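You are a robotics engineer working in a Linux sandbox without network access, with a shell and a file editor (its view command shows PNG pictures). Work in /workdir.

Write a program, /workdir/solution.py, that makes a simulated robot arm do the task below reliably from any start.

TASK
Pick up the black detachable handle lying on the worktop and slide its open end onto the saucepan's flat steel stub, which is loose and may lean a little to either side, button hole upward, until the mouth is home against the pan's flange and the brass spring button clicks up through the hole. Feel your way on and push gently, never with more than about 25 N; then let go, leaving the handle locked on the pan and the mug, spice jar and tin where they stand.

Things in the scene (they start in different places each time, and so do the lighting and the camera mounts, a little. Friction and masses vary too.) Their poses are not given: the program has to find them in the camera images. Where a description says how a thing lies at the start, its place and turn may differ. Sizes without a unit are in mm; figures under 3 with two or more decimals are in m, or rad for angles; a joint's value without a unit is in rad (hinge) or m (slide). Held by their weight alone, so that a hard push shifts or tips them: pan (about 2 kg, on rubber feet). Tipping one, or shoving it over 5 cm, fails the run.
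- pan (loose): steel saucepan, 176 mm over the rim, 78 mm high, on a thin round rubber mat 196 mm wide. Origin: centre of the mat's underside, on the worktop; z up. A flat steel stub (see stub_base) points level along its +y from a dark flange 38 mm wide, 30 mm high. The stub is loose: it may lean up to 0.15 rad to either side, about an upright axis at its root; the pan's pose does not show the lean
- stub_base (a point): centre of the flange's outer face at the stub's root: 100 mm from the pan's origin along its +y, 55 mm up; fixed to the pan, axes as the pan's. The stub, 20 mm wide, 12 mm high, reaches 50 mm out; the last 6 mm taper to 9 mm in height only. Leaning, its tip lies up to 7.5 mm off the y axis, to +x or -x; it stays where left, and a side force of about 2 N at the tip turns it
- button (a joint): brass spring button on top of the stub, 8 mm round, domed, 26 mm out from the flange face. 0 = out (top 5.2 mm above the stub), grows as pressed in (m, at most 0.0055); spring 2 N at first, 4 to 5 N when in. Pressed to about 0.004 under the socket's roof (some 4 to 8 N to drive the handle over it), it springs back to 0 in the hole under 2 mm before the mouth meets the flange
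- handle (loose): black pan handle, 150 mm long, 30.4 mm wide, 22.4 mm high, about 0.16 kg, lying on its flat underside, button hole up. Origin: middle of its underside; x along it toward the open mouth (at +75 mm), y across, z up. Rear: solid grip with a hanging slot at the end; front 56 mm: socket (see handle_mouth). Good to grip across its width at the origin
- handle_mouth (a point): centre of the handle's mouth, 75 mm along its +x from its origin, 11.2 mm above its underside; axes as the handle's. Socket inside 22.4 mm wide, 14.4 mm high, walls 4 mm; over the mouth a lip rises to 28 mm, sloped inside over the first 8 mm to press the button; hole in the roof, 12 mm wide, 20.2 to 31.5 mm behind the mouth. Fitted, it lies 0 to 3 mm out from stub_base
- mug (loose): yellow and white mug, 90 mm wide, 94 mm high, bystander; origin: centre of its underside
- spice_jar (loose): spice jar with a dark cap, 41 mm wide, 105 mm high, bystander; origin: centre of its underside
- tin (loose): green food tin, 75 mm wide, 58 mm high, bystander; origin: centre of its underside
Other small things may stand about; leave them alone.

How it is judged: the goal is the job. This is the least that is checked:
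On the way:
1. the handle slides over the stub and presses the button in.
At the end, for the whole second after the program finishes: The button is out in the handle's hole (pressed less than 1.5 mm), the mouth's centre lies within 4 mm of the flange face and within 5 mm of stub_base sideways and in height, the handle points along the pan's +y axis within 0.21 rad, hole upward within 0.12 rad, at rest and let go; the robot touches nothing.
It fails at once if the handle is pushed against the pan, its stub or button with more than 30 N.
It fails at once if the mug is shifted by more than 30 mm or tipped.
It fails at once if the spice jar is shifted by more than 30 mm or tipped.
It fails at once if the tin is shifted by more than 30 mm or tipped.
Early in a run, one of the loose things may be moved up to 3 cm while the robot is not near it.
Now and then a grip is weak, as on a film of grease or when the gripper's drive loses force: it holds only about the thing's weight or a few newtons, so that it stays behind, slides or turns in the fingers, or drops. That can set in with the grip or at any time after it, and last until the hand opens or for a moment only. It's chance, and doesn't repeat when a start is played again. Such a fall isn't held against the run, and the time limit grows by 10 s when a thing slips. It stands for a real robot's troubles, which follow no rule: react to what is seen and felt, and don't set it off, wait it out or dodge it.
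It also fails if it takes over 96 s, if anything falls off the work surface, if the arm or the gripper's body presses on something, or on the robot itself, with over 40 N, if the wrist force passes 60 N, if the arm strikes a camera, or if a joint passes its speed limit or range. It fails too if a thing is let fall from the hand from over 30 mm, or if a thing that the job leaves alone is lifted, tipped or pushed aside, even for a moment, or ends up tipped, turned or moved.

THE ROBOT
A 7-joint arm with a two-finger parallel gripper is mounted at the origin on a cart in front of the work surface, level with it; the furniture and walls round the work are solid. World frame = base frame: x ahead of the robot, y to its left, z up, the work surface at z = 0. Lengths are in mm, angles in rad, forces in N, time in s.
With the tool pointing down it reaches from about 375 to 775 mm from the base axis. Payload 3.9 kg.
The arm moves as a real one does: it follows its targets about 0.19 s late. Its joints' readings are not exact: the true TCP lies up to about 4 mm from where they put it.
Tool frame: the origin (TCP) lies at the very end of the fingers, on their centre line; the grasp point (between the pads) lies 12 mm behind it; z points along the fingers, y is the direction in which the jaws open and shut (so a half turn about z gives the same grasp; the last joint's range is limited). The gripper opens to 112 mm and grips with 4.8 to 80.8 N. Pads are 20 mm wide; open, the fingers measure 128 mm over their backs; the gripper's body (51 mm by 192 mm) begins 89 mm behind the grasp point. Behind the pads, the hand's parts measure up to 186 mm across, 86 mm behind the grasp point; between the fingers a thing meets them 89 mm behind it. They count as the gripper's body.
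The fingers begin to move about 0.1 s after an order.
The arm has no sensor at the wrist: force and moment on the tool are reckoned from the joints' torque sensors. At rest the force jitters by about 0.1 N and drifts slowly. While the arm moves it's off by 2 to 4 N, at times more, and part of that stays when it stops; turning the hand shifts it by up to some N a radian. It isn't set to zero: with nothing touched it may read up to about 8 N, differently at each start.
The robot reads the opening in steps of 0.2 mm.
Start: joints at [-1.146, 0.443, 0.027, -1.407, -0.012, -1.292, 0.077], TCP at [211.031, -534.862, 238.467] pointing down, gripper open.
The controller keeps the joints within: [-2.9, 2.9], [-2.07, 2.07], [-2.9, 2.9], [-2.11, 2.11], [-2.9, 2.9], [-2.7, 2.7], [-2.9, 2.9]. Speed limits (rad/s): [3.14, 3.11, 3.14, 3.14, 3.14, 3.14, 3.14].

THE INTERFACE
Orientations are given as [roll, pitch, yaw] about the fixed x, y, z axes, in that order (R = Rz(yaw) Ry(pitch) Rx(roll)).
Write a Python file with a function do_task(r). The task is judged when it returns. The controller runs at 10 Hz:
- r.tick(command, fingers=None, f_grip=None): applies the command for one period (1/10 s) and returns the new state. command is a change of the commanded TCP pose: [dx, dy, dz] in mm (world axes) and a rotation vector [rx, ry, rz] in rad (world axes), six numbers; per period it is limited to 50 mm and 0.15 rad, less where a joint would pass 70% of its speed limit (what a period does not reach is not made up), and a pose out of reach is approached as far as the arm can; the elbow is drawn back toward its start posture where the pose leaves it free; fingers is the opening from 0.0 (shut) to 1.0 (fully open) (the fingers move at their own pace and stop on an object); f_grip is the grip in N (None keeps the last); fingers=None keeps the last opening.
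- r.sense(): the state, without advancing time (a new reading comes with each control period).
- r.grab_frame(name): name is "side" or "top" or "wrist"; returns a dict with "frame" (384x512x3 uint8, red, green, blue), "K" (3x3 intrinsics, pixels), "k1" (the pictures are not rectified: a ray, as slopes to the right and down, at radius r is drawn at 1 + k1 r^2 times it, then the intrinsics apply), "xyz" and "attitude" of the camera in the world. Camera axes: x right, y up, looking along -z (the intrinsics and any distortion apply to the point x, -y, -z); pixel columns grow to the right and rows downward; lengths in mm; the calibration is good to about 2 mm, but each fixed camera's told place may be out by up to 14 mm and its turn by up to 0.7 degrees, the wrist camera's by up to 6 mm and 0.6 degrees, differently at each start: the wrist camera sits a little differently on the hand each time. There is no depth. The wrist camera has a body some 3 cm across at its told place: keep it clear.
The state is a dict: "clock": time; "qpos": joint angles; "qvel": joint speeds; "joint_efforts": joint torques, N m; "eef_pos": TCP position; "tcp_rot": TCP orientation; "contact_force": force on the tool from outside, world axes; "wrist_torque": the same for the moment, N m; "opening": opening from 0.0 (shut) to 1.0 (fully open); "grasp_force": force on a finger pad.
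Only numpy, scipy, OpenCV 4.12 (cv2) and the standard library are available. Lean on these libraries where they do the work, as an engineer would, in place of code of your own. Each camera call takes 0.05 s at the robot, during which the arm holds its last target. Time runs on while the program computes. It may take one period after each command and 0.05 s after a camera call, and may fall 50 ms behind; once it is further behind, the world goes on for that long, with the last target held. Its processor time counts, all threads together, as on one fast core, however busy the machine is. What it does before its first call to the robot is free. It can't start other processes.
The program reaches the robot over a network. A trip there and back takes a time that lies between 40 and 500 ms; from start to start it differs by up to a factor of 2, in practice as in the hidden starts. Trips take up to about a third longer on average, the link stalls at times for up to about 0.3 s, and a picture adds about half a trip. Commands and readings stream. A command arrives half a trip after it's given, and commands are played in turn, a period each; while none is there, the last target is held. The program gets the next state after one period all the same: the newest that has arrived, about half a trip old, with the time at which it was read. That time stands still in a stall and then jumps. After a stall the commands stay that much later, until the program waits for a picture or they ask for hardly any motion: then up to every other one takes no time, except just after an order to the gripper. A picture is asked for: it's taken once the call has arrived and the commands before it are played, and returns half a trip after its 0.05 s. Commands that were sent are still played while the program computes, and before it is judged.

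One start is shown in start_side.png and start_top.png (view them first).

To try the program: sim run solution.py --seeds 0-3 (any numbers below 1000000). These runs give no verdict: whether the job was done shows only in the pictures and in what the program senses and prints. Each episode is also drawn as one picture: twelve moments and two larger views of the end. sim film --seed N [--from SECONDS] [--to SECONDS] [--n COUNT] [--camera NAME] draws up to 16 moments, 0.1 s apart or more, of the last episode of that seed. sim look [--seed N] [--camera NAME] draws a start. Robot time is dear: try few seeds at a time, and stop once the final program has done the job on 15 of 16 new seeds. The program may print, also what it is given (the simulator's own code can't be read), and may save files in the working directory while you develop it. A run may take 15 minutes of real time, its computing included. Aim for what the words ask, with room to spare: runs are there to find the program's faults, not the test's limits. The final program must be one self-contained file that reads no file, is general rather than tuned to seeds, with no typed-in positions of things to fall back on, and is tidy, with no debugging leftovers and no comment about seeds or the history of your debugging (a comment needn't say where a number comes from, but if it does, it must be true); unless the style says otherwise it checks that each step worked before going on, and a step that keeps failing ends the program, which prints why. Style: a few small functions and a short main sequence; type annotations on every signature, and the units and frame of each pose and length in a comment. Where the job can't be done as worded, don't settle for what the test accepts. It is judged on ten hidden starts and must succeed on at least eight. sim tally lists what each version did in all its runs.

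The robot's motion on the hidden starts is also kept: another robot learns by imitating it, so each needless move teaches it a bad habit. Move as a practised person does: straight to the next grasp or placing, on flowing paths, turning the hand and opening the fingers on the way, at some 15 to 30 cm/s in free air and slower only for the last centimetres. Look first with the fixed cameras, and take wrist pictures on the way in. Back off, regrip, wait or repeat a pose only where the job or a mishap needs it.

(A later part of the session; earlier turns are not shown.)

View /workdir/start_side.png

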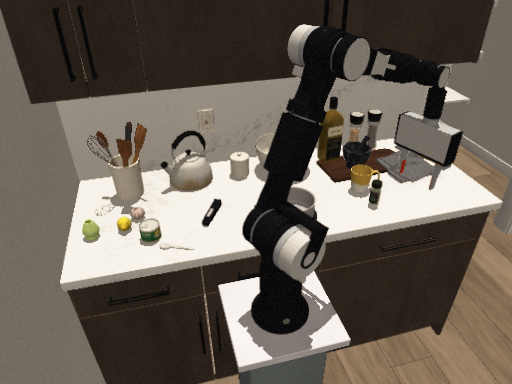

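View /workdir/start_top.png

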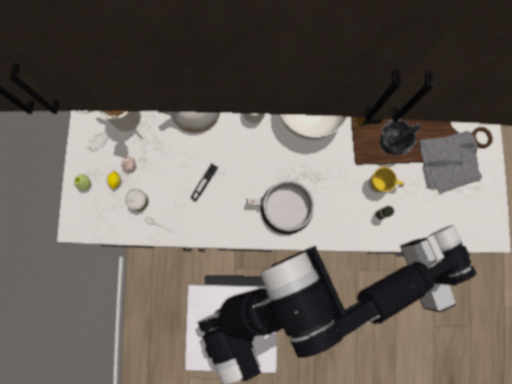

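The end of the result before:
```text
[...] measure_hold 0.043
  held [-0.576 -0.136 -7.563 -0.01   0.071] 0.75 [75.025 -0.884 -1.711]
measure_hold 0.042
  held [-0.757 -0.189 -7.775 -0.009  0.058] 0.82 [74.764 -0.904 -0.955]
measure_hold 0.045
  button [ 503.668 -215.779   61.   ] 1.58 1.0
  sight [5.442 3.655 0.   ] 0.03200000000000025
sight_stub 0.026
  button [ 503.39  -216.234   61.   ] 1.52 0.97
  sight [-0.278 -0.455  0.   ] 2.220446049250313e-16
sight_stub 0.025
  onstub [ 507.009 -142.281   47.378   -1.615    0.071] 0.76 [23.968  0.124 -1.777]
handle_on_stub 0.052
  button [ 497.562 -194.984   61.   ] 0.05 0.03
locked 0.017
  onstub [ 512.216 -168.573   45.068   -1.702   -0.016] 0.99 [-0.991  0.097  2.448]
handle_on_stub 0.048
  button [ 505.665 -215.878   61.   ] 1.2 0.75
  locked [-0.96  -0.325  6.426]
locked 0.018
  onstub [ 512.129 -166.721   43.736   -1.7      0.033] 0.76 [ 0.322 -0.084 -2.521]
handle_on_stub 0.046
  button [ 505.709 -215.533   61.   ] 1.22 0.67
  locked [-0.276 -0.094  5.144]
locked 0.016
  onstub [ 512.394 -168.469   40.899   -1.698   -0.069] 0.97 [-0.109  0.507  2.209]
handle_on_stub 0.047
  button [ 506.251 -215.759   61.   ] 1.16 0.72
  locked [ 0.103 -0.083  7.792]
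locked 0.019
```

```bash
cd /workdir; cat > dev/go.sh <<'E'
#!/bin/bash
# usage: go.sh seeds [extra dev file]
cd /workdir; cat solution.py $2 dev/wrap.py > dev/run.py; sim run dev/run.py --seeds $1 > dev/last.txt; cat dev/last.txt >> dev/all.txt
E
chmod +x dev/go.sh; dev/go.sh 1-3; cat dev/last.txt
```

```text
seed 1: stopped at 20.97 s: the force at the wrist passed 60 N (20.97 s, 0.14 s of it while the program computed)
  peaks (forces smoothed over 0.04 s; joint_speed as a share of its limit): {'wrist_N': 61.94, 'joint_speed': 0.32}
  printed:
      mount [ 81.258   3.726 189.993] [ 0.604 -4.698 -3.847] [-2.582 62.148 35.   ] [ -2.793 -52.702  35.   ] [1644, 1691]
      top [475.5   176.      0.      2.443   0.   ] 0.65 [ 487.5 -244.     0.     0.     0. ] 0.77
      button [ 473.447 -138.175   61.   ] 0.9 1.0
      stub [ 477.415 -163.87    55.   ] 1.724 1.764 0.96 100.6
      handle [479.677 141.938   3.251   2.538   0.   ] 0.81 0.75 0.86
      held [ -1.574   0.064 -10.729   0.001  -0.024] 0.89 [73.131  0.144  2.294]
      held [ 0.777 -0.299 -6.534 -0.008 -0.089] 0.78 [74.478 -0.898 11.303]
    Picking the handle up again: the handle has moved in the fingers.
      handle [452.323  -3.764  -1.557   4.861   0.   ] 0.85 0.79 0.83
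      held [  0.498  -0.11  -10.122   0.001  -0.027] 0.94 [75.165 -0.025  3.113]
      held [ 1.43  -0.235 -8.672 -0.004 -0.048] 0.79 [75.807 -0.522  6.107]
    Picking the handle up again: the handle has moved in the fingers.
    saved /workdir/data/r_18746697.pkl
seed 2: ran (21.46 s, 0.17 s of it while the program computed)
  peaks (forces smoothed over 0.04 s; joint_speed as a share of its limit): {'wrist_N': 11.86, 'joint_speed': 0.33}
  printed:
      mount [ 81.252   3.753 189.976] [ 2.562  0.216 -1.675] [-2.962 56.352 35.   ] [ -3.993 -56.872  35.   ] [1510, 1804]
      top [511.5   192.      0.      2.094   0.   ] 0.71 [ 483.5 -248.     0.     0.     0. ] 0.64
      button [493.966 -98.549  61.   ] 1.4 1.0
      stub [ 492.182 -124.488   55.   ] 1.502 1.462 1.0 100.9
      handle [503.731 186.875  -4.865   2.116   0.   ] 0.89 0.92 1.0
      held [ 0.756 -0.097 -9.334 -0.01  -0.006] 0.89 [75.68  -0.852  2.34 ]
      held [ 0.863 -0.186 -9.084 -0.011 -0.011] 0.88 [75.731 -1.004  2.939]
      button [495.761 -93.314  61.   ] 1.52 1.0
      sight [1.795 5.235 0.   ] 2.220446049250313e-16
       line 11.67 [  0.455 -19.972] [ 0. -1.]
       line 11.78 [ -0.691 -13.543] [ 0. -1.]
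       line 11.88 [-0.598 -8.011] [ 0. -1.]
       line 11.99 [-0.241 -3.397] [ 0. -1.]
       line 12.09 [ 0.104 -1.13 ] [ 0. -1.]
       line 12.18 [0.733 0.743] [ 0.013 -1.136]
       line 12.29 [1.361 2.146] [ 0.1   -1.046]
       line 12.38 [1.06 1.67] [ 0.1   -1.046]
       line 12.48 [0.419 0.563] [ 0.228 -0.846]
       push 12.48 54.0 [53.326 -0.419 -1.563] [0. 0. 0.] [ 0.228 -0.846]
       push 12.59 52.5 [53.519 -0.108 -0.902] [ 0.306 -0.137 -0.259] [ 0.228 -0.846]
       push 12.68 51.0 [53.584  0.063 -0.588] [ 0.502 -0.432  0.284] [ 0.228 -0.846]
       push 12.77 49.6 [53.63   0.174 -0.388] [ 0.369 -0.356  0.302] [ 0.228 -0.846]
       push 12.88 49.6 [53.209  0.329 -0.203] [ 0.204 -0.633  0.369] [ 0.228 -0.846]
       push 12.98 49.2 [52.078  0.312 -0.156] [ 0.323 -0.603  0.326] [ 0.228 -0.846]
       push 13.09 48.1 [50.546  0.32  -0.13 ] [ 0.238 -0.207  0.192] [ 0.228 -0.846]
       push 13.18 46.6 [49.696  0.288 -0.1  ] [ 0.536 -0.785  0.68 ] [ 0.228 -0.846]
       push 13.29 45.7 [49.156  0.332 -0.11 ] [ 0.028 -0.856  0.728] [ 0.228 -0.846]
       push 13.37 45.2 [48.76   0.322 -0.13 ] [ 0.273 -0.942  0.668] [ 0.228 -0.846]
       push 13.47 44.8 [47.715  0.346 -0.132] [ 0.497 -1.49   0.591] [ 0.228 -0.846]
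       push 13.57 43.7 [46.6    0.341 -0.097] [ 0.093 -1.818  0.499] [ 0.228 -0.846]
       push 13.69 42.6 [45.452  0.312 -0.075] [-0.5   -0.125  0.211] [ 0.228 -0.846]
       push 13.79 41.1 [44.841  0.324 -0.038] [-0.339  0.041 -0.378] [ 0.228 -0.846]
       push 13.88 39.6 [44.242  0.342  0.029] [-0.467  0.292 -0.163] [ 0.228 -0.846]
       push 13.98 38.2 [43.341  0.33   0.11 ] [-0.907  0.146 -0.873] [ 0.228 -0.846]
       push 14.08 37.3 [42.163  0.325  0.226] [-0.805 -0.082 -0.714] [ 0.228 -0.846]
       push 14.18 36.2 [40.874  0.341  0.363] [-0.889  0.969 -0.36 ] [ 0.228 -0.846]
       push 14.28 34.9 [39.312  0.345  0.526] [-1.009  0.069 -0.767] [ 0.228 -0.846]
       push 14.39 33.4 [37.96   0.353  0.672] [-1.341  0.227  0.308] [ 0.228 -0.846]
       push 14.49 32.0 [36.88   0.31   0.751] [-1.17   0.584  0.027] [ 0.228 -0.846]
       push 14.57 30.9 [35.921  0.333  0.837] [-1.913 -0.007  0.41 ] [ 0.228 -0.846]
       push 14.69 29.9 [34.379  0.322  0.86 ] [-1.409  0.528 -0.117] [ 0.228 -0.846]
       push 14.78 28.4 [33.075  0.321  0.875] [-1.681 -0.293 -0.571] [ 0.228 -0.846]
       push 14.89 27.1 [31.659  0.329  0.884] [-1.21  -0.179 -0.03 ] [ 0.228 -0.846]
       push 14.97 25.7 [30.706  0.329  0.894] [-1.543 -0.292  0.029] [ 0.228 -0.846]
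       push 15.09 24.7 [29.392  0.352  0.88 ] [-2.354 -1.755  0.126] [ 0.228 -0.846]
       push 15.19 23.4 [28.028  0.352  0.883] [-1.447 -2.174  0.501] [ 0.228 -0.846]
       push 15.25 22.0 [27.257  0.358  0.898] [-1.517 -1.108  0.221] [ 0.228 -0.846]
       push 15.38 21.3 [25.598  0.349  0.892] [-2.08  -0.72   0.533] [ 0.228 -0.846]
       push 15.47 19.8 [24.414  0.35   0.891] [-2.092 -0.877  2.197] [ 0.228 -0.846]
       push 15.59 18.4 [22.951  0.364  0.903] [-2.22  -1.512  1.85 ] [ 0.228 -0.846]
       push 15.69 17.0 [21.86   0.372  0.898] [-2.298 -1.231  2.235] [ 0.228 -0.846]
       push 15.78 15.9 [21.103  0.359  0.933] [-3.76  -1.818  2.397] [ 0.228 -0.846]
       push 15.89 15.1 [20.066  0.44   0.905] [-5.147 -1.435  2.751] [ 0.228 -0.846]
       push 15.99 14.1 [18.586  0.616  0.912] [-4.856 -1.59   4.005] [ 0.228 -0.846]
       push 16.08 12.6 [17.274  0.653  0.908] [-4.914 -1.698  3.733] [ 0.228 -0.846]
       push 16.19 11.3 [15.522  0.47   0.973] [-3.536 -0.404  3.414] [ 0.228 -0.846]
       push 16.29 9.8 [14.296  0.312  0.94 ] [-2.116  0.014  2.662] [ 0.228 -0.846]
       push 16.37 8.3 [13.521  0.282  0.927] [-2.533 -0.249  2.432] [ 0.228 -0.846]
       push 16.48 7.5 [12.158  0.271  0.936] [-2.478  0.301  2.728] [ 0.228 -0.846]
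       push 16.57 6.2 [10.938  0.258  0.922] [-2.862 -0.434  2.843] [ 0.228 -0.846]
       push 16.68 4.9 [9.529 0.248 0.938] [-2.532 -0.201  2.241] [ 0.228 -0.846]
       push 16.77 3.5 [8.26  0.24  0.895] [-1.586 -1.263  2.18 ] [ 0.228 -0.846]
       push 16.79 2.3 [8.057 0.207 0.873] [-1.49  -1.082  2.147] [ 0.228 -0.846]
       push 16.99 2.1 [5.758 0.173 0.883] [-1.276 -1.319  2.025] [ 0.228 -0.846]
       push 17.07 0.6 [4.669 0.111 0.866] [-0.974 -1.365  2.147] [ 0.228 -0.846]
       push 17.18 0.6 [3.191 0.075 0.915] [-0.531 -2.33   1.366] [ 0.228 -0.846]
       push 17.29 -0.8 [1.819 0.111 0.953] [ 1.072 -1.848  0.91 ] [ 0.228 -0.846]
       push 17.37 -2.2 [0.975 0.066 0.951] [ 1.575 -2.188  0.778] [ 0.228 -0.846]
       push 17.48 -3.0 [0.451 0.106 0.748] [ 0.506 -1.687 -0.929] [ 0.228 -0.846]
       push 17.58 -3.5 [0.285 0.161 0.714] [-0.089 -1.885 -0.739] [ 0.228 -0.846]
       push 17.69 -3.7 [-0.48   0.174  0.694] [-0.694 -1.647 -0.624] [ 0.228 -0.846]
       push 17.78 -4.5 [-1.579  0.171  0.731] [-2.03  -2.644 -0.327] [ 0.228 -0.846]
       push 17.89 -5.6 [-1.723  0.191  0.608] [-5.187 -2.873 -0.129] [ 0.228 -0.846]
       push 17.99 -5.7 [-1.816  0.239  0.577] [-6.76  -2.921  0.222] [ 0.228 -0.846]
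       push 18.08 -5.8 [-1.867  0.189  0.511] [-7.797 -2.666  0.553] [ 0.228 -0.846]
       push 18.18 -5.9 [-1.938  0.224  0.454] [-9.816 -2.711  1.019] [ 0.228 -0.846]
       push 18.28 -5.9 [-1.954  0.237  0.379] [-11.481  -2.743   1.627] [ 0.228 -0.846]
      onstub [501.882 -46.128  40.734  -1.676  -0.017] 1.0 [-1.251  0.157 -1.81 ]
      button [496.312 -94.378  61.   ] 1.17 0.72
      locked [-0.129 -0.456  6.439]
      onstub [501.409 -50.233  43.281  -1.68    0.073] 0.74 [-6.2   -0.162 -6.028]
      button [496.076 -94.18   61.   ] 1.18 0.64
      locked [-5.706 -0.494  3.694]
    Stopped: after letting go, the button is not seen in the handle's hole.
    saved /workdir/data/r_18739221.pkl
seed 3: ran (20.77 s, 0.06 s of it while the program computed)
  peaks (forces smoothed over 0.04 s; joint_speed as a share of its limit): {'wrist_N': 10.21, 'joint_speed': 0.32}
  printed:
      mount [ 81.259   3.702 189.987] [-1.949 -0.688 -5.053] [-0.664 58.474 35.   ] [ -0.784 -57.301  35.   ] [1573, 1884]
      top [471.5   228.      0.      2.094   0.   ] 0.67 [ 467.5 -216.     0.     0.     0. ] 0.76
      button [461.83  -75.977  61.   ] 1.26 1.0
      stub [ 460.407 -101.938   55.   ] 1.516 1.633 0.93 100.5
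      handle [453.624 238.175  -4.801   2.13    0.   ] 0.84 0.81 1.0
      held [  1.452  -0.128 -10.161  -0.006  -0.012] 1.0 [76.312 -0.573  1.932]
      held [ 1.65  -0.226 -9.868 -0.006 -0.018] 1.0 [76.437 -0.683  2.667]
      button [466.073 -71.032  61.   ] 1.34 0.86
      sight [4.242 4.945 0.   ] 0.012000000000000233
       line 11.18 [  0.48  -16.976] [ 0. -1.]
       line 11.29 [-0.1   -9.787] [ 0. -1.]
       line 11.4 [ 0.021 -4.467] [ 0. -1.]
       line 11.49 [ 0.02  -2.222] [ 0. -1.]
       line 11.58 [ 0.32  -0.552] [ 0. -1.]
       push 11.58 54.0 [53.251 -0.32  -0.448] [0. 0. 0.] [ 0. -1.]
       push 11.69 52.5 [52.981 -0.998 -2.224] [-0.079  0.268 -0.084] [ 0. -1.]
       push 11.79 51.0 [52.947 -1.301 -2.785] [ 0.42  -0.05  -0.281] [ 0. -1.]
       push 11.89 49.5 [52.929 -0.791 -1.994] [-0.116  0.357 -0.776] [ 0. -1.]
       push 11.99 48.9 [52.209 -0.322 -1.143] [-0.341  1.011 -0.366] [ 0. -1.]
       push 12.07 48.2 [51.184 -0.148 -0.714] [ 0.283  0.669 -0.497] [ 0. -1.]
       push 12.2 47.2 [49.632 -0.007 -0.388] [-0.478  0.867 -0.455] [ 0. -1.]
       push 12.29 45.7 [48.819 -0.018 -0.322] [-0.201  1.4   -0.316] [ 0. -1.]
       push 12.39 44.8 [48.101  0.065 -0.273] [0.068 1.113 0.283] [ 0. -1.]
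       push 12.47 44.1 [47.345  0.037 -0.279] [ 0.138  0.531 -0.306] [ 0. -1.]
       push 12.59 43.3 [45.963  0.049 -0.227] [-1.085  1.153 -0.746] [ 0. -1.]
       push 12.69 41.8 [44.911  0.067 -0.149] [-0.119  0.486 -0.324] [ 0. -1.]
       push 12.8 40.3 [44.027  0.06  -0.086] [-0.182  0.113  0.027] [ 0. -1.]
       push 12.89 38.8 [43.23   0.072 -0.014] [-0.728 -0.08  -0.335] [ 0. -1.]
       push 12.98 37.3 [42.133  0.066  0.093] [-0.368  0.771 -0.986] [ 0. -1.]
       push 13.07 36.1 [40.976  0.076  0.223] [-0.921  0.384 -0.81 ] [ 0. -1.]
       push 13.17 35.0 [39.501  0.084  0.375] [-0.688  0.102 -0.104] [ 0. -1.]
       push 13.29 33.5 [37.636 -0.005  0.548] [-0.376  0.18  -0.835] [ 0. -1.]
       push 13.38 32.0 [36.441 -0.092  0.659] [-0.305  1.481 -0.964] [ 0. -1.]
       push 13.49 30.5 [35.079  0.     0.729] [-0.453  1.106 -0.102] [ 0. -1.]
       push 13.59 29.1 [33.733  0.061  0.745] [-0.397  1.581 -1.205] [ 0. -1.]
       push 13.68 27.7 [32.399  0.03   0.742] [-0.949  1.781  0.399] [ 0. -1.]
       push 13.78 26.4 [30.92   0.075  0.765] [-0.26   0.342  1.123] [ 0. -1.]
       push 13.89 24.9 [29.372  0.282  0.806] [-0.693  1.336  0.949] [ 0. -1.]
       push 13.99 23.4 [28.006  0.472  0.836] [-1.031  2.133  1.092] [ 0. -1.]
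       push 14.09 22.0 [26.694  0.667  0.868] [-1.591  2.237  0.331] [ 0. -1.]
       push 14.19 20.7 [25.309  0.876  0.928] [-1.596  3.3    1.189] [ 0. -1.]
       push 14.3 19.3 [23.68   0.661  0.881] [-1.206  3.247  0.153] [ 0. -1.]
       push 14.4 17.8 [22.269  0.43   0.83 ] [-0.519  3.571  0.688] [ 0. -1.]
       push 14.47 16.3 [21.473  0.341  0.817] [-2.129  3.225  1.457] [ 0. -1.]
       push 14.58 15.5 [20.229  0.386  0.792] [-3.096  1.81   1.735] [ 0. -1.]
       push 14.68 14.2 [18.852  0.301  0.774] [-4.052  1.636  1.123] [ 0. -1.]
       push 14.78 12.8 [17.084  0.183  0.791] [-2.6    1.33   1.102] [ 0. -1.]
       push 14.88 11.3 [15.414  0.109  0.833] [-1.739  1.934  1.638] [ 0. -1.]
       push 14.93 9.8 [14.757  0.112  0.83 ] [-1.562  1.996  1.539] [ 0. -1.]
       push 14.93 8.8 [14.757  0.112  0.83 ] [-1.553  2.003  1.539] [ 0. -1.]
       push 15.19 8.8 [11.719  0.067  0.819] [-0.743  2.691  2.175] [ 0. -1.]
       push 15.28 7.3 [11.139  0.032  0.824] [-0.738  2.515  2.614] [ 0. -1.]
       push 15.39 5.8 [10.601  0.046  0.755] [-0.616  2.745  3.139] [ 0. -1.]
       push 15.49 4.6 [9.709 0.107 0.768] [-0.438  3.2    1.976] [ 0. -1.]
       push 15.59 3.7 [8.831 0.042 0.773] [-0.236  3.121  2.248] [ 0. -1.]
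       push 15.68 2.8 [8.23  0.052 0.774] [-1.029  4.232  2.914] [ 0. -1.]
       push 15.79 2.2 [7.077 0.074 0.768] [-0.668  5.162  3.247] [ 0.007 -1.   ]
       push 15.89 1.1 [5.739 0.054 0.768] [-0.088  4.521  3.416] [ 0.042 -1.   ]
       push 15.99 1.1 [4.365 0.009 0.785] [0.892 4.492 3.865] [ 0.057 -1.   ]
       push 16.09 0.4 [ 3.211 -0.002  0.816] [1.386 3.965 2.376] [ 0.072 -1.   ]
       push 16.18 -0.8 [ 2.269 -0.055  0.824] [2.666 3.542 3.071] [ 0.072 -1.   ]
       push 16.29 -1.7 [ 1.177 -0.143  0.792] [2.475 3.17  2.193] [ 0.072 -1.   ]
       push 16.39 -2.8 [ 0.96  -0.162  0.631] [2.381 2.986 2.548] [ 0.072 -1.   ]
       push 16.5 -3.0 [ 0.716 -0.106  0.568] [1.21  2.399 2.138] [ 0.072 -1.   ]
       push 16.59 -3.3 [ 0.306 -0.098  0.525] [0.274 1.921 1.183] [ 0.072 -1.   ]
       push 16.68 -3.7 [-0.589 -0.07   0.561] [0.37  1.2   1.094] [ 0.072 -1.   ]
       push 16.78 -4.6 [-1.235 -0.059  0.499] [-2.56   0.537  1.273] [ 0.072 -1.   ]
       push 16.89 -5.2 [-1.326 -0.016  0.344] [-5.224 -0.907  1.497] [ 0.072 -1.   ]
       push 16.99 -5.3 [-1.382  0.016  0.285] [-6.311 -1.433  2.031] [ 0.072 -1.   ]
       push 17.1 -5.4 [-1.428 -0.019  0.178] [-7.689 -0.301  2.543] [ 0.072 -1.   ]
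       push 17.2 -5.4 [-1.461  0.022  0.117] [-9.849 -0.539  3.428] [ 0.072 -1.   ]
       push 17.29 -5.5 [-1.816  0.131  0.102] [-8.951  0.153  2.931] [ 0.072 -1.   ]
       push 17.39 -5.8 [-2.586  0.125  0.141] [-9.327 -0.303  2.955] [ 0.072 -1.   ]
       push 17.48 -6.6 [-2.858  0.178  0.159] [-9.255 -0.683  2.802] [ 0.072 -1.   ]
       push 17.59 -6.9 [-3.018  0.216  0.167] [-9.401  0.366  2.732] [ 0.072 -1.   ]
       push 17.7 -7.0 [-3.031  0.228  0.167] [-9.524  0.458  2.685] [ 0.072 -1.   ]
       push 17.79 -7.0 [-3.024  0.241  0.146] [-10.119   0.434   2.9  ] [ 0.072 -1.   ]
      onstub [460.176 -26.915  40.736  -1.506  -0.021] 1.0 [-4.534  0.082 -1.527]
      button [463.624 -75.427  61.   ] 1.17 0.53
      locked [0.008 0.293 6.535]
      onstub [460.339 -27.11   37.445  -1.502  -0.079] 0.94 [-3.874  0.514 -0.495]
      button [463.906 -74.722  61.   ] 1.29 0.58
      locked [0.409 0.278 8.036]
    The handle is locked on the pan.
    saved /workdir/data/r_18736728.pkl
seed 1 drawn, picture: /workdir/pics/film_6_1.png
seed 2 drawn, picture: /workdir/pics/film_6_2.png
seed 3 drawn, picture: /workdir/pics/film_6_3.png
3 run
```

```bash
cd /workdir; python3 dev/show.py data/r_18746697.pkl data/r_18739221.pkl; python3 -c "
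import pickle,numpy as np
np.set_printoptions(precision=1,suppress=True,linewidth=200)
log,p=pickle.load(open('data/r_18746697.pkl','rb'))
for c,k,st in log[45:]: print(c[:3],k['fingers'],k['f_grip'],round(st['clock'],2),st['eef_pos'],round(st['opening']*112,1),round(st['grasp_force'],1),st['contact_force'])
"
```

View /workdir/m.png

```text
[  0.2  -1.4 -11.3] 0.42857142857142855 None 6.17 [480.3 168.4  75.3] 48.3 0.0 [-7.5  3.2  0.2]
[  0.    0.  -10.1] 0.42857142857142855 None 6.26 [481.9 162.5  68.2] 48.1 0.0 [-7.5  4.4 -0.1]
[ 0.   0.  -7.3] 0.42857142857142855 None 6.36 [482.  155.6  57.3] 48.1 0.0 [-7.2  3.2 -0.7]
[ 0.   0.  -3.7] 0.42857142857142855 None 6.47 [482.2 147.8  44.2] 48.1 0.0 [-5.2  2.3 -1.4]
[ 0.   0.  -0.9] 0.42857142857142855 None 6.56 [481.6 143.5  33.1] 48.1 0.0 [-4.5  4.4 -1.2]
[0. 0. 0.] 0.0 50.0 6.62 [481.  142.4  25.8] 48.1 0.0 [-5.   2.6  0.2]
[0. 0. 0.] 0.0 50.0 6.77 [480.4 141.6  14.1] 48.1 0.0 [-6.2  2.3 -0.1]
[0. 0. 0.] 0.0 50.0 6.86 [480.4 140.9   9.9] 48.1 0.0 [-5.   4.1 -0.7]
[0. 0. 0.] 0.0 50.0 6.96 [479.1 140.9   7.5] 44.5 0.0 [-4.6  3.9 -0.1]
[0.  0.  2.2] None None 7.47 [479.3 141.4   6.4] 30.1 50.0 [-6.3  2.3 -2. ]
[0.  0.  8.8] None None 7.57 [479.5 141.5   6.5] 30.1 50.0 [-6.6  2.5 -1.7]
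[ 0.   0.  17.6] None None 7.66 [479.6 141.5   6.6] 30.1 50.0 [-6.4  2.3 -1.8]
[-0.1 -0.5 21.9] None None 7.77 [480.  141.9   7. ] 30.1 50.0 [-5.9  2.4 -1. ]
[-0.2 -1.9 17.5] None None 7.88 [478.8 141.6   9.4] 30.1 50.0 [-5.3  2.4 -3.7]
[-0.5 -3.9  8.7] None None 7.96 [478.  141.2  17.8] 30.1 50.0 [-4.8  1.2 -2.4]
[-0.6 -5.3  2.1] None None 8.06 [479.1 141.3  33.9] 30.1 50.0 [-6.8  4.  -2.3]
[-0.7 -5.8 -0.2] None None 8.18 [479.9 140.7  55.1] 30.1 50.0 [-4.9  3.  -1.1]
[-0.7 -5.8 -0.2] None None 8.28 [480.3 138.6  69.9] 30.1 50.0 [-7.2  2.  -1.4]
[-0.7 -5.8 -0.2] None None 8.37 [479.9 135.2  78.2] 30.1 50.0 [-7.   2.5 -0.5]
[-0.7 -5.8 -0.2] None None 8.47 [479.  129.7  82.3] 30.1 50.0 [-5.9  4.5 -1.4]
[-0.7 -5.8 -0.2] None None 8.55 [478.3 125.6  83.4] 30.1 50.0 [-6.   4.4 -1.3]
[-0.7 -5.8 -0.2] None None 8.63 [477.8 120.9  84.6] 30.1 50.0 [-5.9  5.5 -1.4]
[-0.7 -5.8 -0.2] None None 8.73 [477.2 115.1  86. ] 30.1 50.0 [-4.1  5.4 -3. ]
[-0.7 -5.8 -0.2] None None 8.87 [476.3 107.4  87.8] 30.1 50.0 [-5.3  5.7 -0.8]
[-0.7 -5.8 -0.2] None None 8.97 [475.2 101.5  87.9] 30.1 50.0 [-4.4  5.9 -3.7]
[-0.7 -5.8 -0.2] None None 9.07 [474.   95.7  87.7] 30.1 50.0 [-2.1  5.  -2.1]
[-0.7 -5.8 -0.2] None None 9.16 [473.1  90.4  87.5] 30.1 50.0 [-2.4  4.3 -0.7]
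[-0.7 -5.8 -0.2] None None 9.25 [472.7  85.1  87.4] 30.1 50.0 [-2.3  6.6 -2.5]
[-0.7 -5.8 -0.2] None None 9.36 [471.9  78.8  87.2] 30.1 50.0 [-2.   5.2 -1.7]
[-0.7 -5.8 -0.2] None None 9.47 [471.1  72.6  87. ] 30.1 50.0 [ 0.4  4.9 -2.9]
[-0.7 -5.8 -0.2] None None 9.57 [470.5  66.9  86.8] 30.1 50.0 [-0.1  5.4 -2. ]
[-0.7 -5.8 -0.2] None None 9.66 [469.9  61.6  86.6] 30.1 50.0 [ 1.   5.1 -1.4]
[-0.7 -5.8 -0.2] None None 9.77 [469.4  55.4  86.4] 30.1 50.0 [-1.8  4.8 -1.1]
[-0.7 -5.8 -0.2] None None 9.87 [469.   49.8  86.3] 30.1 50.0 [-0.1  4.1 -3.5]
[-0.7 -5.8 -0.2] None None 9.97 [468.7  44.2  86.1] 30.1 50.0 [ 0.9  3.2 -4.4]
[-0.7 -5.8 -0.2] None None 10.07 [468.5  38.   85.9] 30.1 50.0 [ 2.3  3.2 -1.7]
[-0.7 -5.8 -0.2] None None 10.17 [468.4  32.6  85.7] 30.1 50.0 [ 2.8  3.1 -1.4]
[-0.7 -5.8 -0.2] None None 10.28 [467.9  26.3  85.6] 30.1 50.0 [ 1.8  1.9 -2.2]
[-0.7 -5.8 -0.2] None None 10.33 [467.5  22.9  85.4] 30.1 50.0 [ 1.6  2.7 -2.5]
[-0.7 -5.8 -0.2] None None 10.47 [466.5  14.6  85.2] 30.1 50.0 [ 3.2  3.2 -1.8]
[-0.7 -5.8 -0.2] None None 10.55 [466.   10.2  85. ] 30.1 50.0 [ 1.4  1.7 -3.3]
[-0.7 -5.8 -0.2] None None 10.67 [465.2   3.4  84.8] 30.1 50.0 [ 1.9  0.8 -2.4]
[-0.7 -5.8 -0.2] None None 10.77 [464.5  -2.4  84.7] 30.1 50.0 [ 1.3 -0.2 -2.3]
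[-0.6 -5.3 -0.1] None None 10.85 [463.9  -7.3  84.5] 30.1 50.0 [ 2.2  1.  -2.2]
[-0.5 -3.9 -0.1] None None 10.97 [463.1 -13.9  84.3] 30.1 50.0 [ 1.6  0.1 -1.5]
[-0.2 -1.9 -0.1] None None 11.07 [462.5 -18.8  84.1] 30.1 50.0 [ 1.4 -0.3 -2.1]
[-0.1 -0.5 -0. ] None None 11.17 [461.9 -23.   84. ] 30.1 50.0 [ 1.  -2.4 -1. ]
[-0.1  0.4  0. ] None None 11.65 [460.2 -37.2  82.7] 30.1 50.0 [ 0.3 -2.6 -2.7]
[-0.2  1.6  0. ] None None 11.72 [460.1 -37.5  82.3] 30.1 50.0 [ 0.  -2.7 -3.2]
[-0.5  3.2  0. ] None None 11.84 [459.9 -38.3  82. ] 30.1 50.0 [-0.4 -3.7 -2.7]
[-0.7  4.3  0. ] None None 11.95 [458.2 -38.8  80.3] 30.1 50.0 [-0.  -3.6 -3.2]
[-0.7  4.7  0. ] None None 12.05 [457.5 -38.1  79.5] 30.1 50.0 [ 0.1 -4.1 -2.5]
[-0.7  4.7  0. ] None None 12.15 [457.3 -36.1  79.9] 30.1 50.0 [ 0.3 -4.1 -2.5]
[-0.7  4.7  0. ] None None 12.21 [457.2 -34.3  80.2] 30.1 50.0 [ 0.3 -3.3 -2.5]
[-0.7  4.3 -0.9] None None 12.34 [456.4 -30.   80.6] 30.1 50.0 [-0.3 -3.3 -1.6]
[-0.5  3.2 -3.5] None None 12.43 [455.8 -27.4  80.7] 30.1 50.0 [-1.5 -3.9 -0.5]
[-0.2  1.6 -7. ] None None 12.54 [455.2 -23.2  80.8] 30.1 50.0 [-1.1 -2.7 -0.7]
[-0.1  0.4 -9.6] None None 12.63 [454.7 -18.8  80.6] 30.1 50.0 [-1.4 -1.3 -0.1]
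[  0.    0.  -10.4] None None 12.74 [454.2 -13.4  79.5] 30.1 50.0 [-1.6 -1.8 -0.3]
[ 0.   0.  -9.6] None None 12.84 [453.9  -9.4  76.5] 30.1 50.0 [-0.4 -2.4 -1.6]
[ 0.  0. -7.] None None 12.95 [454.6  -4.5  72. ] 30.1 50.0 [-0.5 -1.9 -1.6]
[ 0.   0.  -3.5] None None 13.03 [455.   -3.5  65.8] 30.1 50.0 [-0.2 -3.2 -0.4]
[ 0.   0.  -0.9] None None 13.14 [454.1  -5.   54.5] 30.1 50.0 [-0.9 -3.2 -1.9]
[0. 0. 0.] None 8.0 13.24 [453.4  -5.6  44.2] 30.1 50.0 [-0.2 -1.7 -2.4]
[ 0.   0.  -0.5] None None 13.31 [453.   -6.   38.6] 30.1 50.0 [-0.3 -1.5 -2.1]
[ 0.   0.  -1.8] None None 13.45 [452.8  -6.4  31.5] 30.3 8.0 [ 0.2 -2.  -0.8]
[ 0.   0.  -3.7] None None 13.55 [452.9  -6.2  29.7] 30.3 8.0 [ 0.7 -1.4 -1.3]
[ 0. -0. -5.] None None 13.65 [453.1  -5.5  28.7] 30.3 8.0 [ 0.4 -2.  -1.7]
[ 0. -0. -5.] None None 13.74 [453.1  -5.2  27.9] 30.3 8.0 [ 0.1 -1.5 -1.7]
[ 0.  -0.  -3.7] None None 13.85 [453.4  -5.5  26.4] 30.3 8.0 [ 0.3 -0.9 -2.5]
[ 0.   0.  -1.8] None None 13.93 [453.5  -5.7  24.1] 30.3 8.0 [-0.6 -1.2 -3.7]
[ 0.   0.  -0.5] None None 14.03 [453.3  -5.9  19.3] 30.3 8.0 [-0.7 -1.6 -2.3]
[0. 0. 0.] 0.5535714285714286 None 14.15 [453.   -6.3  13.8] 30.3 8.0 [-0.3 -1.9 -2. ]
[0. 0. 0.] 0.5535714285714286 None 14.24 [452.8  -6.5  10.4] 30.3 8.0 [ 0.6 -1.3 -2.1]
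[0. 0. 0.] 0.5535714285714286 None 14.33 [452.8  -6.5   8.3] 30.3 8.0 [-0.9 -2.2 -2. ]
[0. 0. 0.] 0.5535714285714286 None 14.43 [453.   -6.3   7.3] 33.2 0.0 [-1.5 -2.  -1.2]
[ 0.  -0.   2.1] 0.5535714285714286 None 14.53 [453.1  -6.    6.8] 43.8 0.0 [-1.5 -1.9 -1. ]
[ 0.  -0.   8.2] 0.5535714285714286 None 14.65 [452.9  -5.9   6.4] 57.8 0.0 [-1.2 -1.5 -0.8]
[ 0.1 -0.  16.4] 0.5535714285714286 None 14.72 [452.8  -6.    6.2] 61.1 0.0 [-0.9 -1.6 -0.7]
[ 0.1 -0.  20.6] 0.5535714285714286 None 14.84 [452.6  -6.3   5.9] 62.0 0.0 [-0.9 -1.2 -0.8]
[ 0.1 -0.  16.4] 0.5535714285714286 None 14.91 [452.6  -6.8   6.1] 62.0 0.0 [-2.  -0.9 -1.4]
[ 0.  -0.   8.2] 0.5535714285714286 None 15.04 [449.1  -6.4  12.9] 62.0 0.0 [-2.1 -2.4 -3.2]
[ 0.  -0.   2.1] 0.5535714285714286 None 15.14 [449.6  -6.9  27.5] 62.0 0.0 [-0.7 -3.7 -0.6]
[-0.   0.1 -1.2] 0.42857142857142855 None 15.65 [452.8  -6.4  79. ] 62.0 0.0 [-1.1 -3.3 -2.2]
[-0.2  0.4 -5. ] 0.42857142857142855 None 15.75 [452.8  -6.3  79.6] 62.0 0.0 [-1.7 -2.7 -1.9]
[-0.3  0.6 -9.7] 0.42857142857142855 None 15.84 [453.   -6.3  79.9] 62.0 0.0 [-1.8 -2.7 -2.3]
[ -0.3   0.6 -12.4] 0.42857142857142855 None 15.95 [453.   -6.7  80.1] 54.2 0.0 [-2.2 -2.7 -2. ]
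[ -0.2   0.4 -12.3] 0.42857142857142855 None 16.06 [453.6  -6.3  80. ] 48.5 0.0 [-2.9 -3.6 -1.4]
[ -0.    0.1 -11.3] 0.42857142857142855 None 16.15 [456.5  -4.7  77.9] 48.1 0.0 [-0.8 -3.7 -0.8]
[  0.    0.  -10.1] 0.42857142857142855 None 16.24 [456.2  -4.6  70.5] 48.1 0.0 [-1.2 -2.1  0.8]
[ 0.   0.  -7.3] 0.42857142857142855 None 16.32 [455.   -4.5  60.3] 48.1 0.0 [-0.3 -1.5 -0.7]
[ 0.   0.  -3.7] 0.42857142857142855 None 16.44 [453.5  -4.3  44.8] 48.1 0.0 [-1.  -2.  -0.1]
[ 0.   0.  -0.9] 0.42857142857142855 None 16.54 [452.9  -4.3  32.7] 48.1 0.0 [-1.1 -1.1  0.2]
[0. 0. 0.] 0.0 50.0 16.65 [452.5  -4.4  21.5] 48.1 0.0 [-1.4 -1.3 -0.2]
[0. 0. 0.] 0.0 50.0 16.74 [452.2  -4.4  14.5] 48.1 0.0 [-1.5 -2.4  0. ]
[0. 0. 0.] 0.0 50.0 16.86 [452.2  -4.4   9.3] 48.1 0.0 [-1.  -1.6 -0.5]
[0. 0. 0.] 0.0 50.0 16.95 [452.3  -4.3   7.7] 43.8 0.0 [-1.6 -2.4 -0.8]
[0.  0.  2.2] None None 17.41 [452.5  -4.2   7.1] 30.1 50.0 [-6.3 -1.2 24.5]
[0.  0.  8.8] None None 17.48 [452.5  -4.2   7.1] 30.1 50.0 [-6.4 -1.1 25.5]
[ 0.   0.  17.6] None None 17.62 [452.5  -4.1   7.1] 30.1 50.0 [-6.5 -1.2 25.8]
[ 0.2 -1.4 21.8] None None 17.72 [452.5  -4.1   7.1] 30.1 50.0 [-6.4 -1.1 25.8]
[ 0.9 -5.5 16.9] None None 17.82 [451.1  -4.    8.2] 30.1 50.0 [-0.4 -1.  -2.6]
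[ 1.6 -9.7  7.6] None None 17.92 [447.2  -3.8  16.1] 30.1 50.0 [-1.7 -2.2 -4. ]
[ 1.6 -9.7  1. ] None None 18.02 [448.7  -4.8  34.8] 30.1 50.0 [-1.2 -1.6 -2.8]
[ 0.9 -5.5 -0.7] None None 18.12 [450.3  -7.4  53.1] 30.1 50.0 [-0.3 -4.1 -0.9]
[ 0.2 -1.4 -0.2] None None 18.19 [451.5  -9.5  63. ] 30.1 50.0 [ 0.  -3.  -0.2]
[-0.1  0.4  0. ] None None 18.67 [457.  -38.4  81. ] 30.1 50.0 [-0.  -2.7 -2.7]
[-0.3  1.7  0. ] None None 18.76 [457.5 -37.8  81.2] 30.1 50.0 [ 0.1 -3.1 -3.1]
[-0.5  3.5  0. ] None None 18.88 [457.8 -37.5  81.4] 30.1 50.0 [-0.1 -3.3 -3.1]
[-0.7  4.8  0. ] None None 18.98 [458.  -37.2  81.6] 30.1 50.0 [ 0.2 -4.  -2.7]
[-0.8  5.2  0. ] None None 19.06 [458.5 -36.3  81.9] 30.1 50.0 [-0.1 -4.4 -3.2]
[-0.8  5.2  0. ] None None 19.18 [459.2 -34.7  82.5] 30.1 50.0 [-0.7 -4.  -2.2]
[-0.7  4.8 -0.9] None None 19.27 [458.9 -33.6  82.8] 30.1 50.0 [ 0.3 -4.4 -2.4]
[-0.5  3.5 -3.5] None None 19.38 [456.5 -29.4  82.3] 30.1 50.0 [ 1.  -3.2 -3.2]
[-0.3  1.7 -7.1] None None 19.48 [455.7 -23.7  82. ] 30.1 50.0 [ 0.2 -4.4 -2.7]
[-0.1  0.4 -9.7] None None 19.57 [455.  -17.9  81.6] 30.1 50.0 [-0.1 -3.4 -2.7]
[  0.    0.  -10.6] None None 19.67 [454.5 -13.3  80.4] 30.1 50.0 [-1.7 -2.3 -2.3]
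[ 0.   0.  -9.7] None None 19.77 [454.7  -9.1  78.1] 30.1 50.0 [-1.7 -3.4 -2.9]
[ 0.   0.  -7.1] None None 19.88 [455.4  -7.2  73.1] 30.1 50.0 [-0.4 -4.2 -2.8]
[ 0.   0.  -3.5] None None 19.98 [454.8  -5.   63.5] 30.1 50.0 [-0.8 -3.1 -1.8]
[ 0.   0.  -0.9] None None 20.07 [454.   -3.9  53.2] 30.1 50.0 [-1.9 -2.6 -3.4]
[0. 0. 0.] None 8.0 20.18 [453.4  -4.5  42.4] 30.1 50.0 [-0.7 -2.2 -2.2]
[ 0.   0.  -0.4] None None 20.27 [453.   -5.4  35.2] 30.1 50.0 [-0.7 -3.  -3.2]
[ 0.   0.  -1.5] None None 20.38 [453.   -5.9  31.2] 30.3 8.0 [-0.7 -1.6 -4. ]
[ 0.  -0.  -2.9] None None 20.48 [453.1  -6.1  29.6] 30.3 8.0 [ 0.1 -2.5 -3.7]
[ 0. -0. -4.] None None 20.56 [453.3  -6.2  29.1] 30.3 8.0 [ 0.1 -2.8 -2.2]
[ 0.  -0.  -4.4] None None 20.67 [453.6  -6.2  28.5] 14.2 0.0 [ 0.4 -3.7 -0.7]
[ 0. -0. -4.] None None 20.77 [453.6  -6.2  27.2] 1.7 0.0 [-0.9 -4.2  0.2]
```

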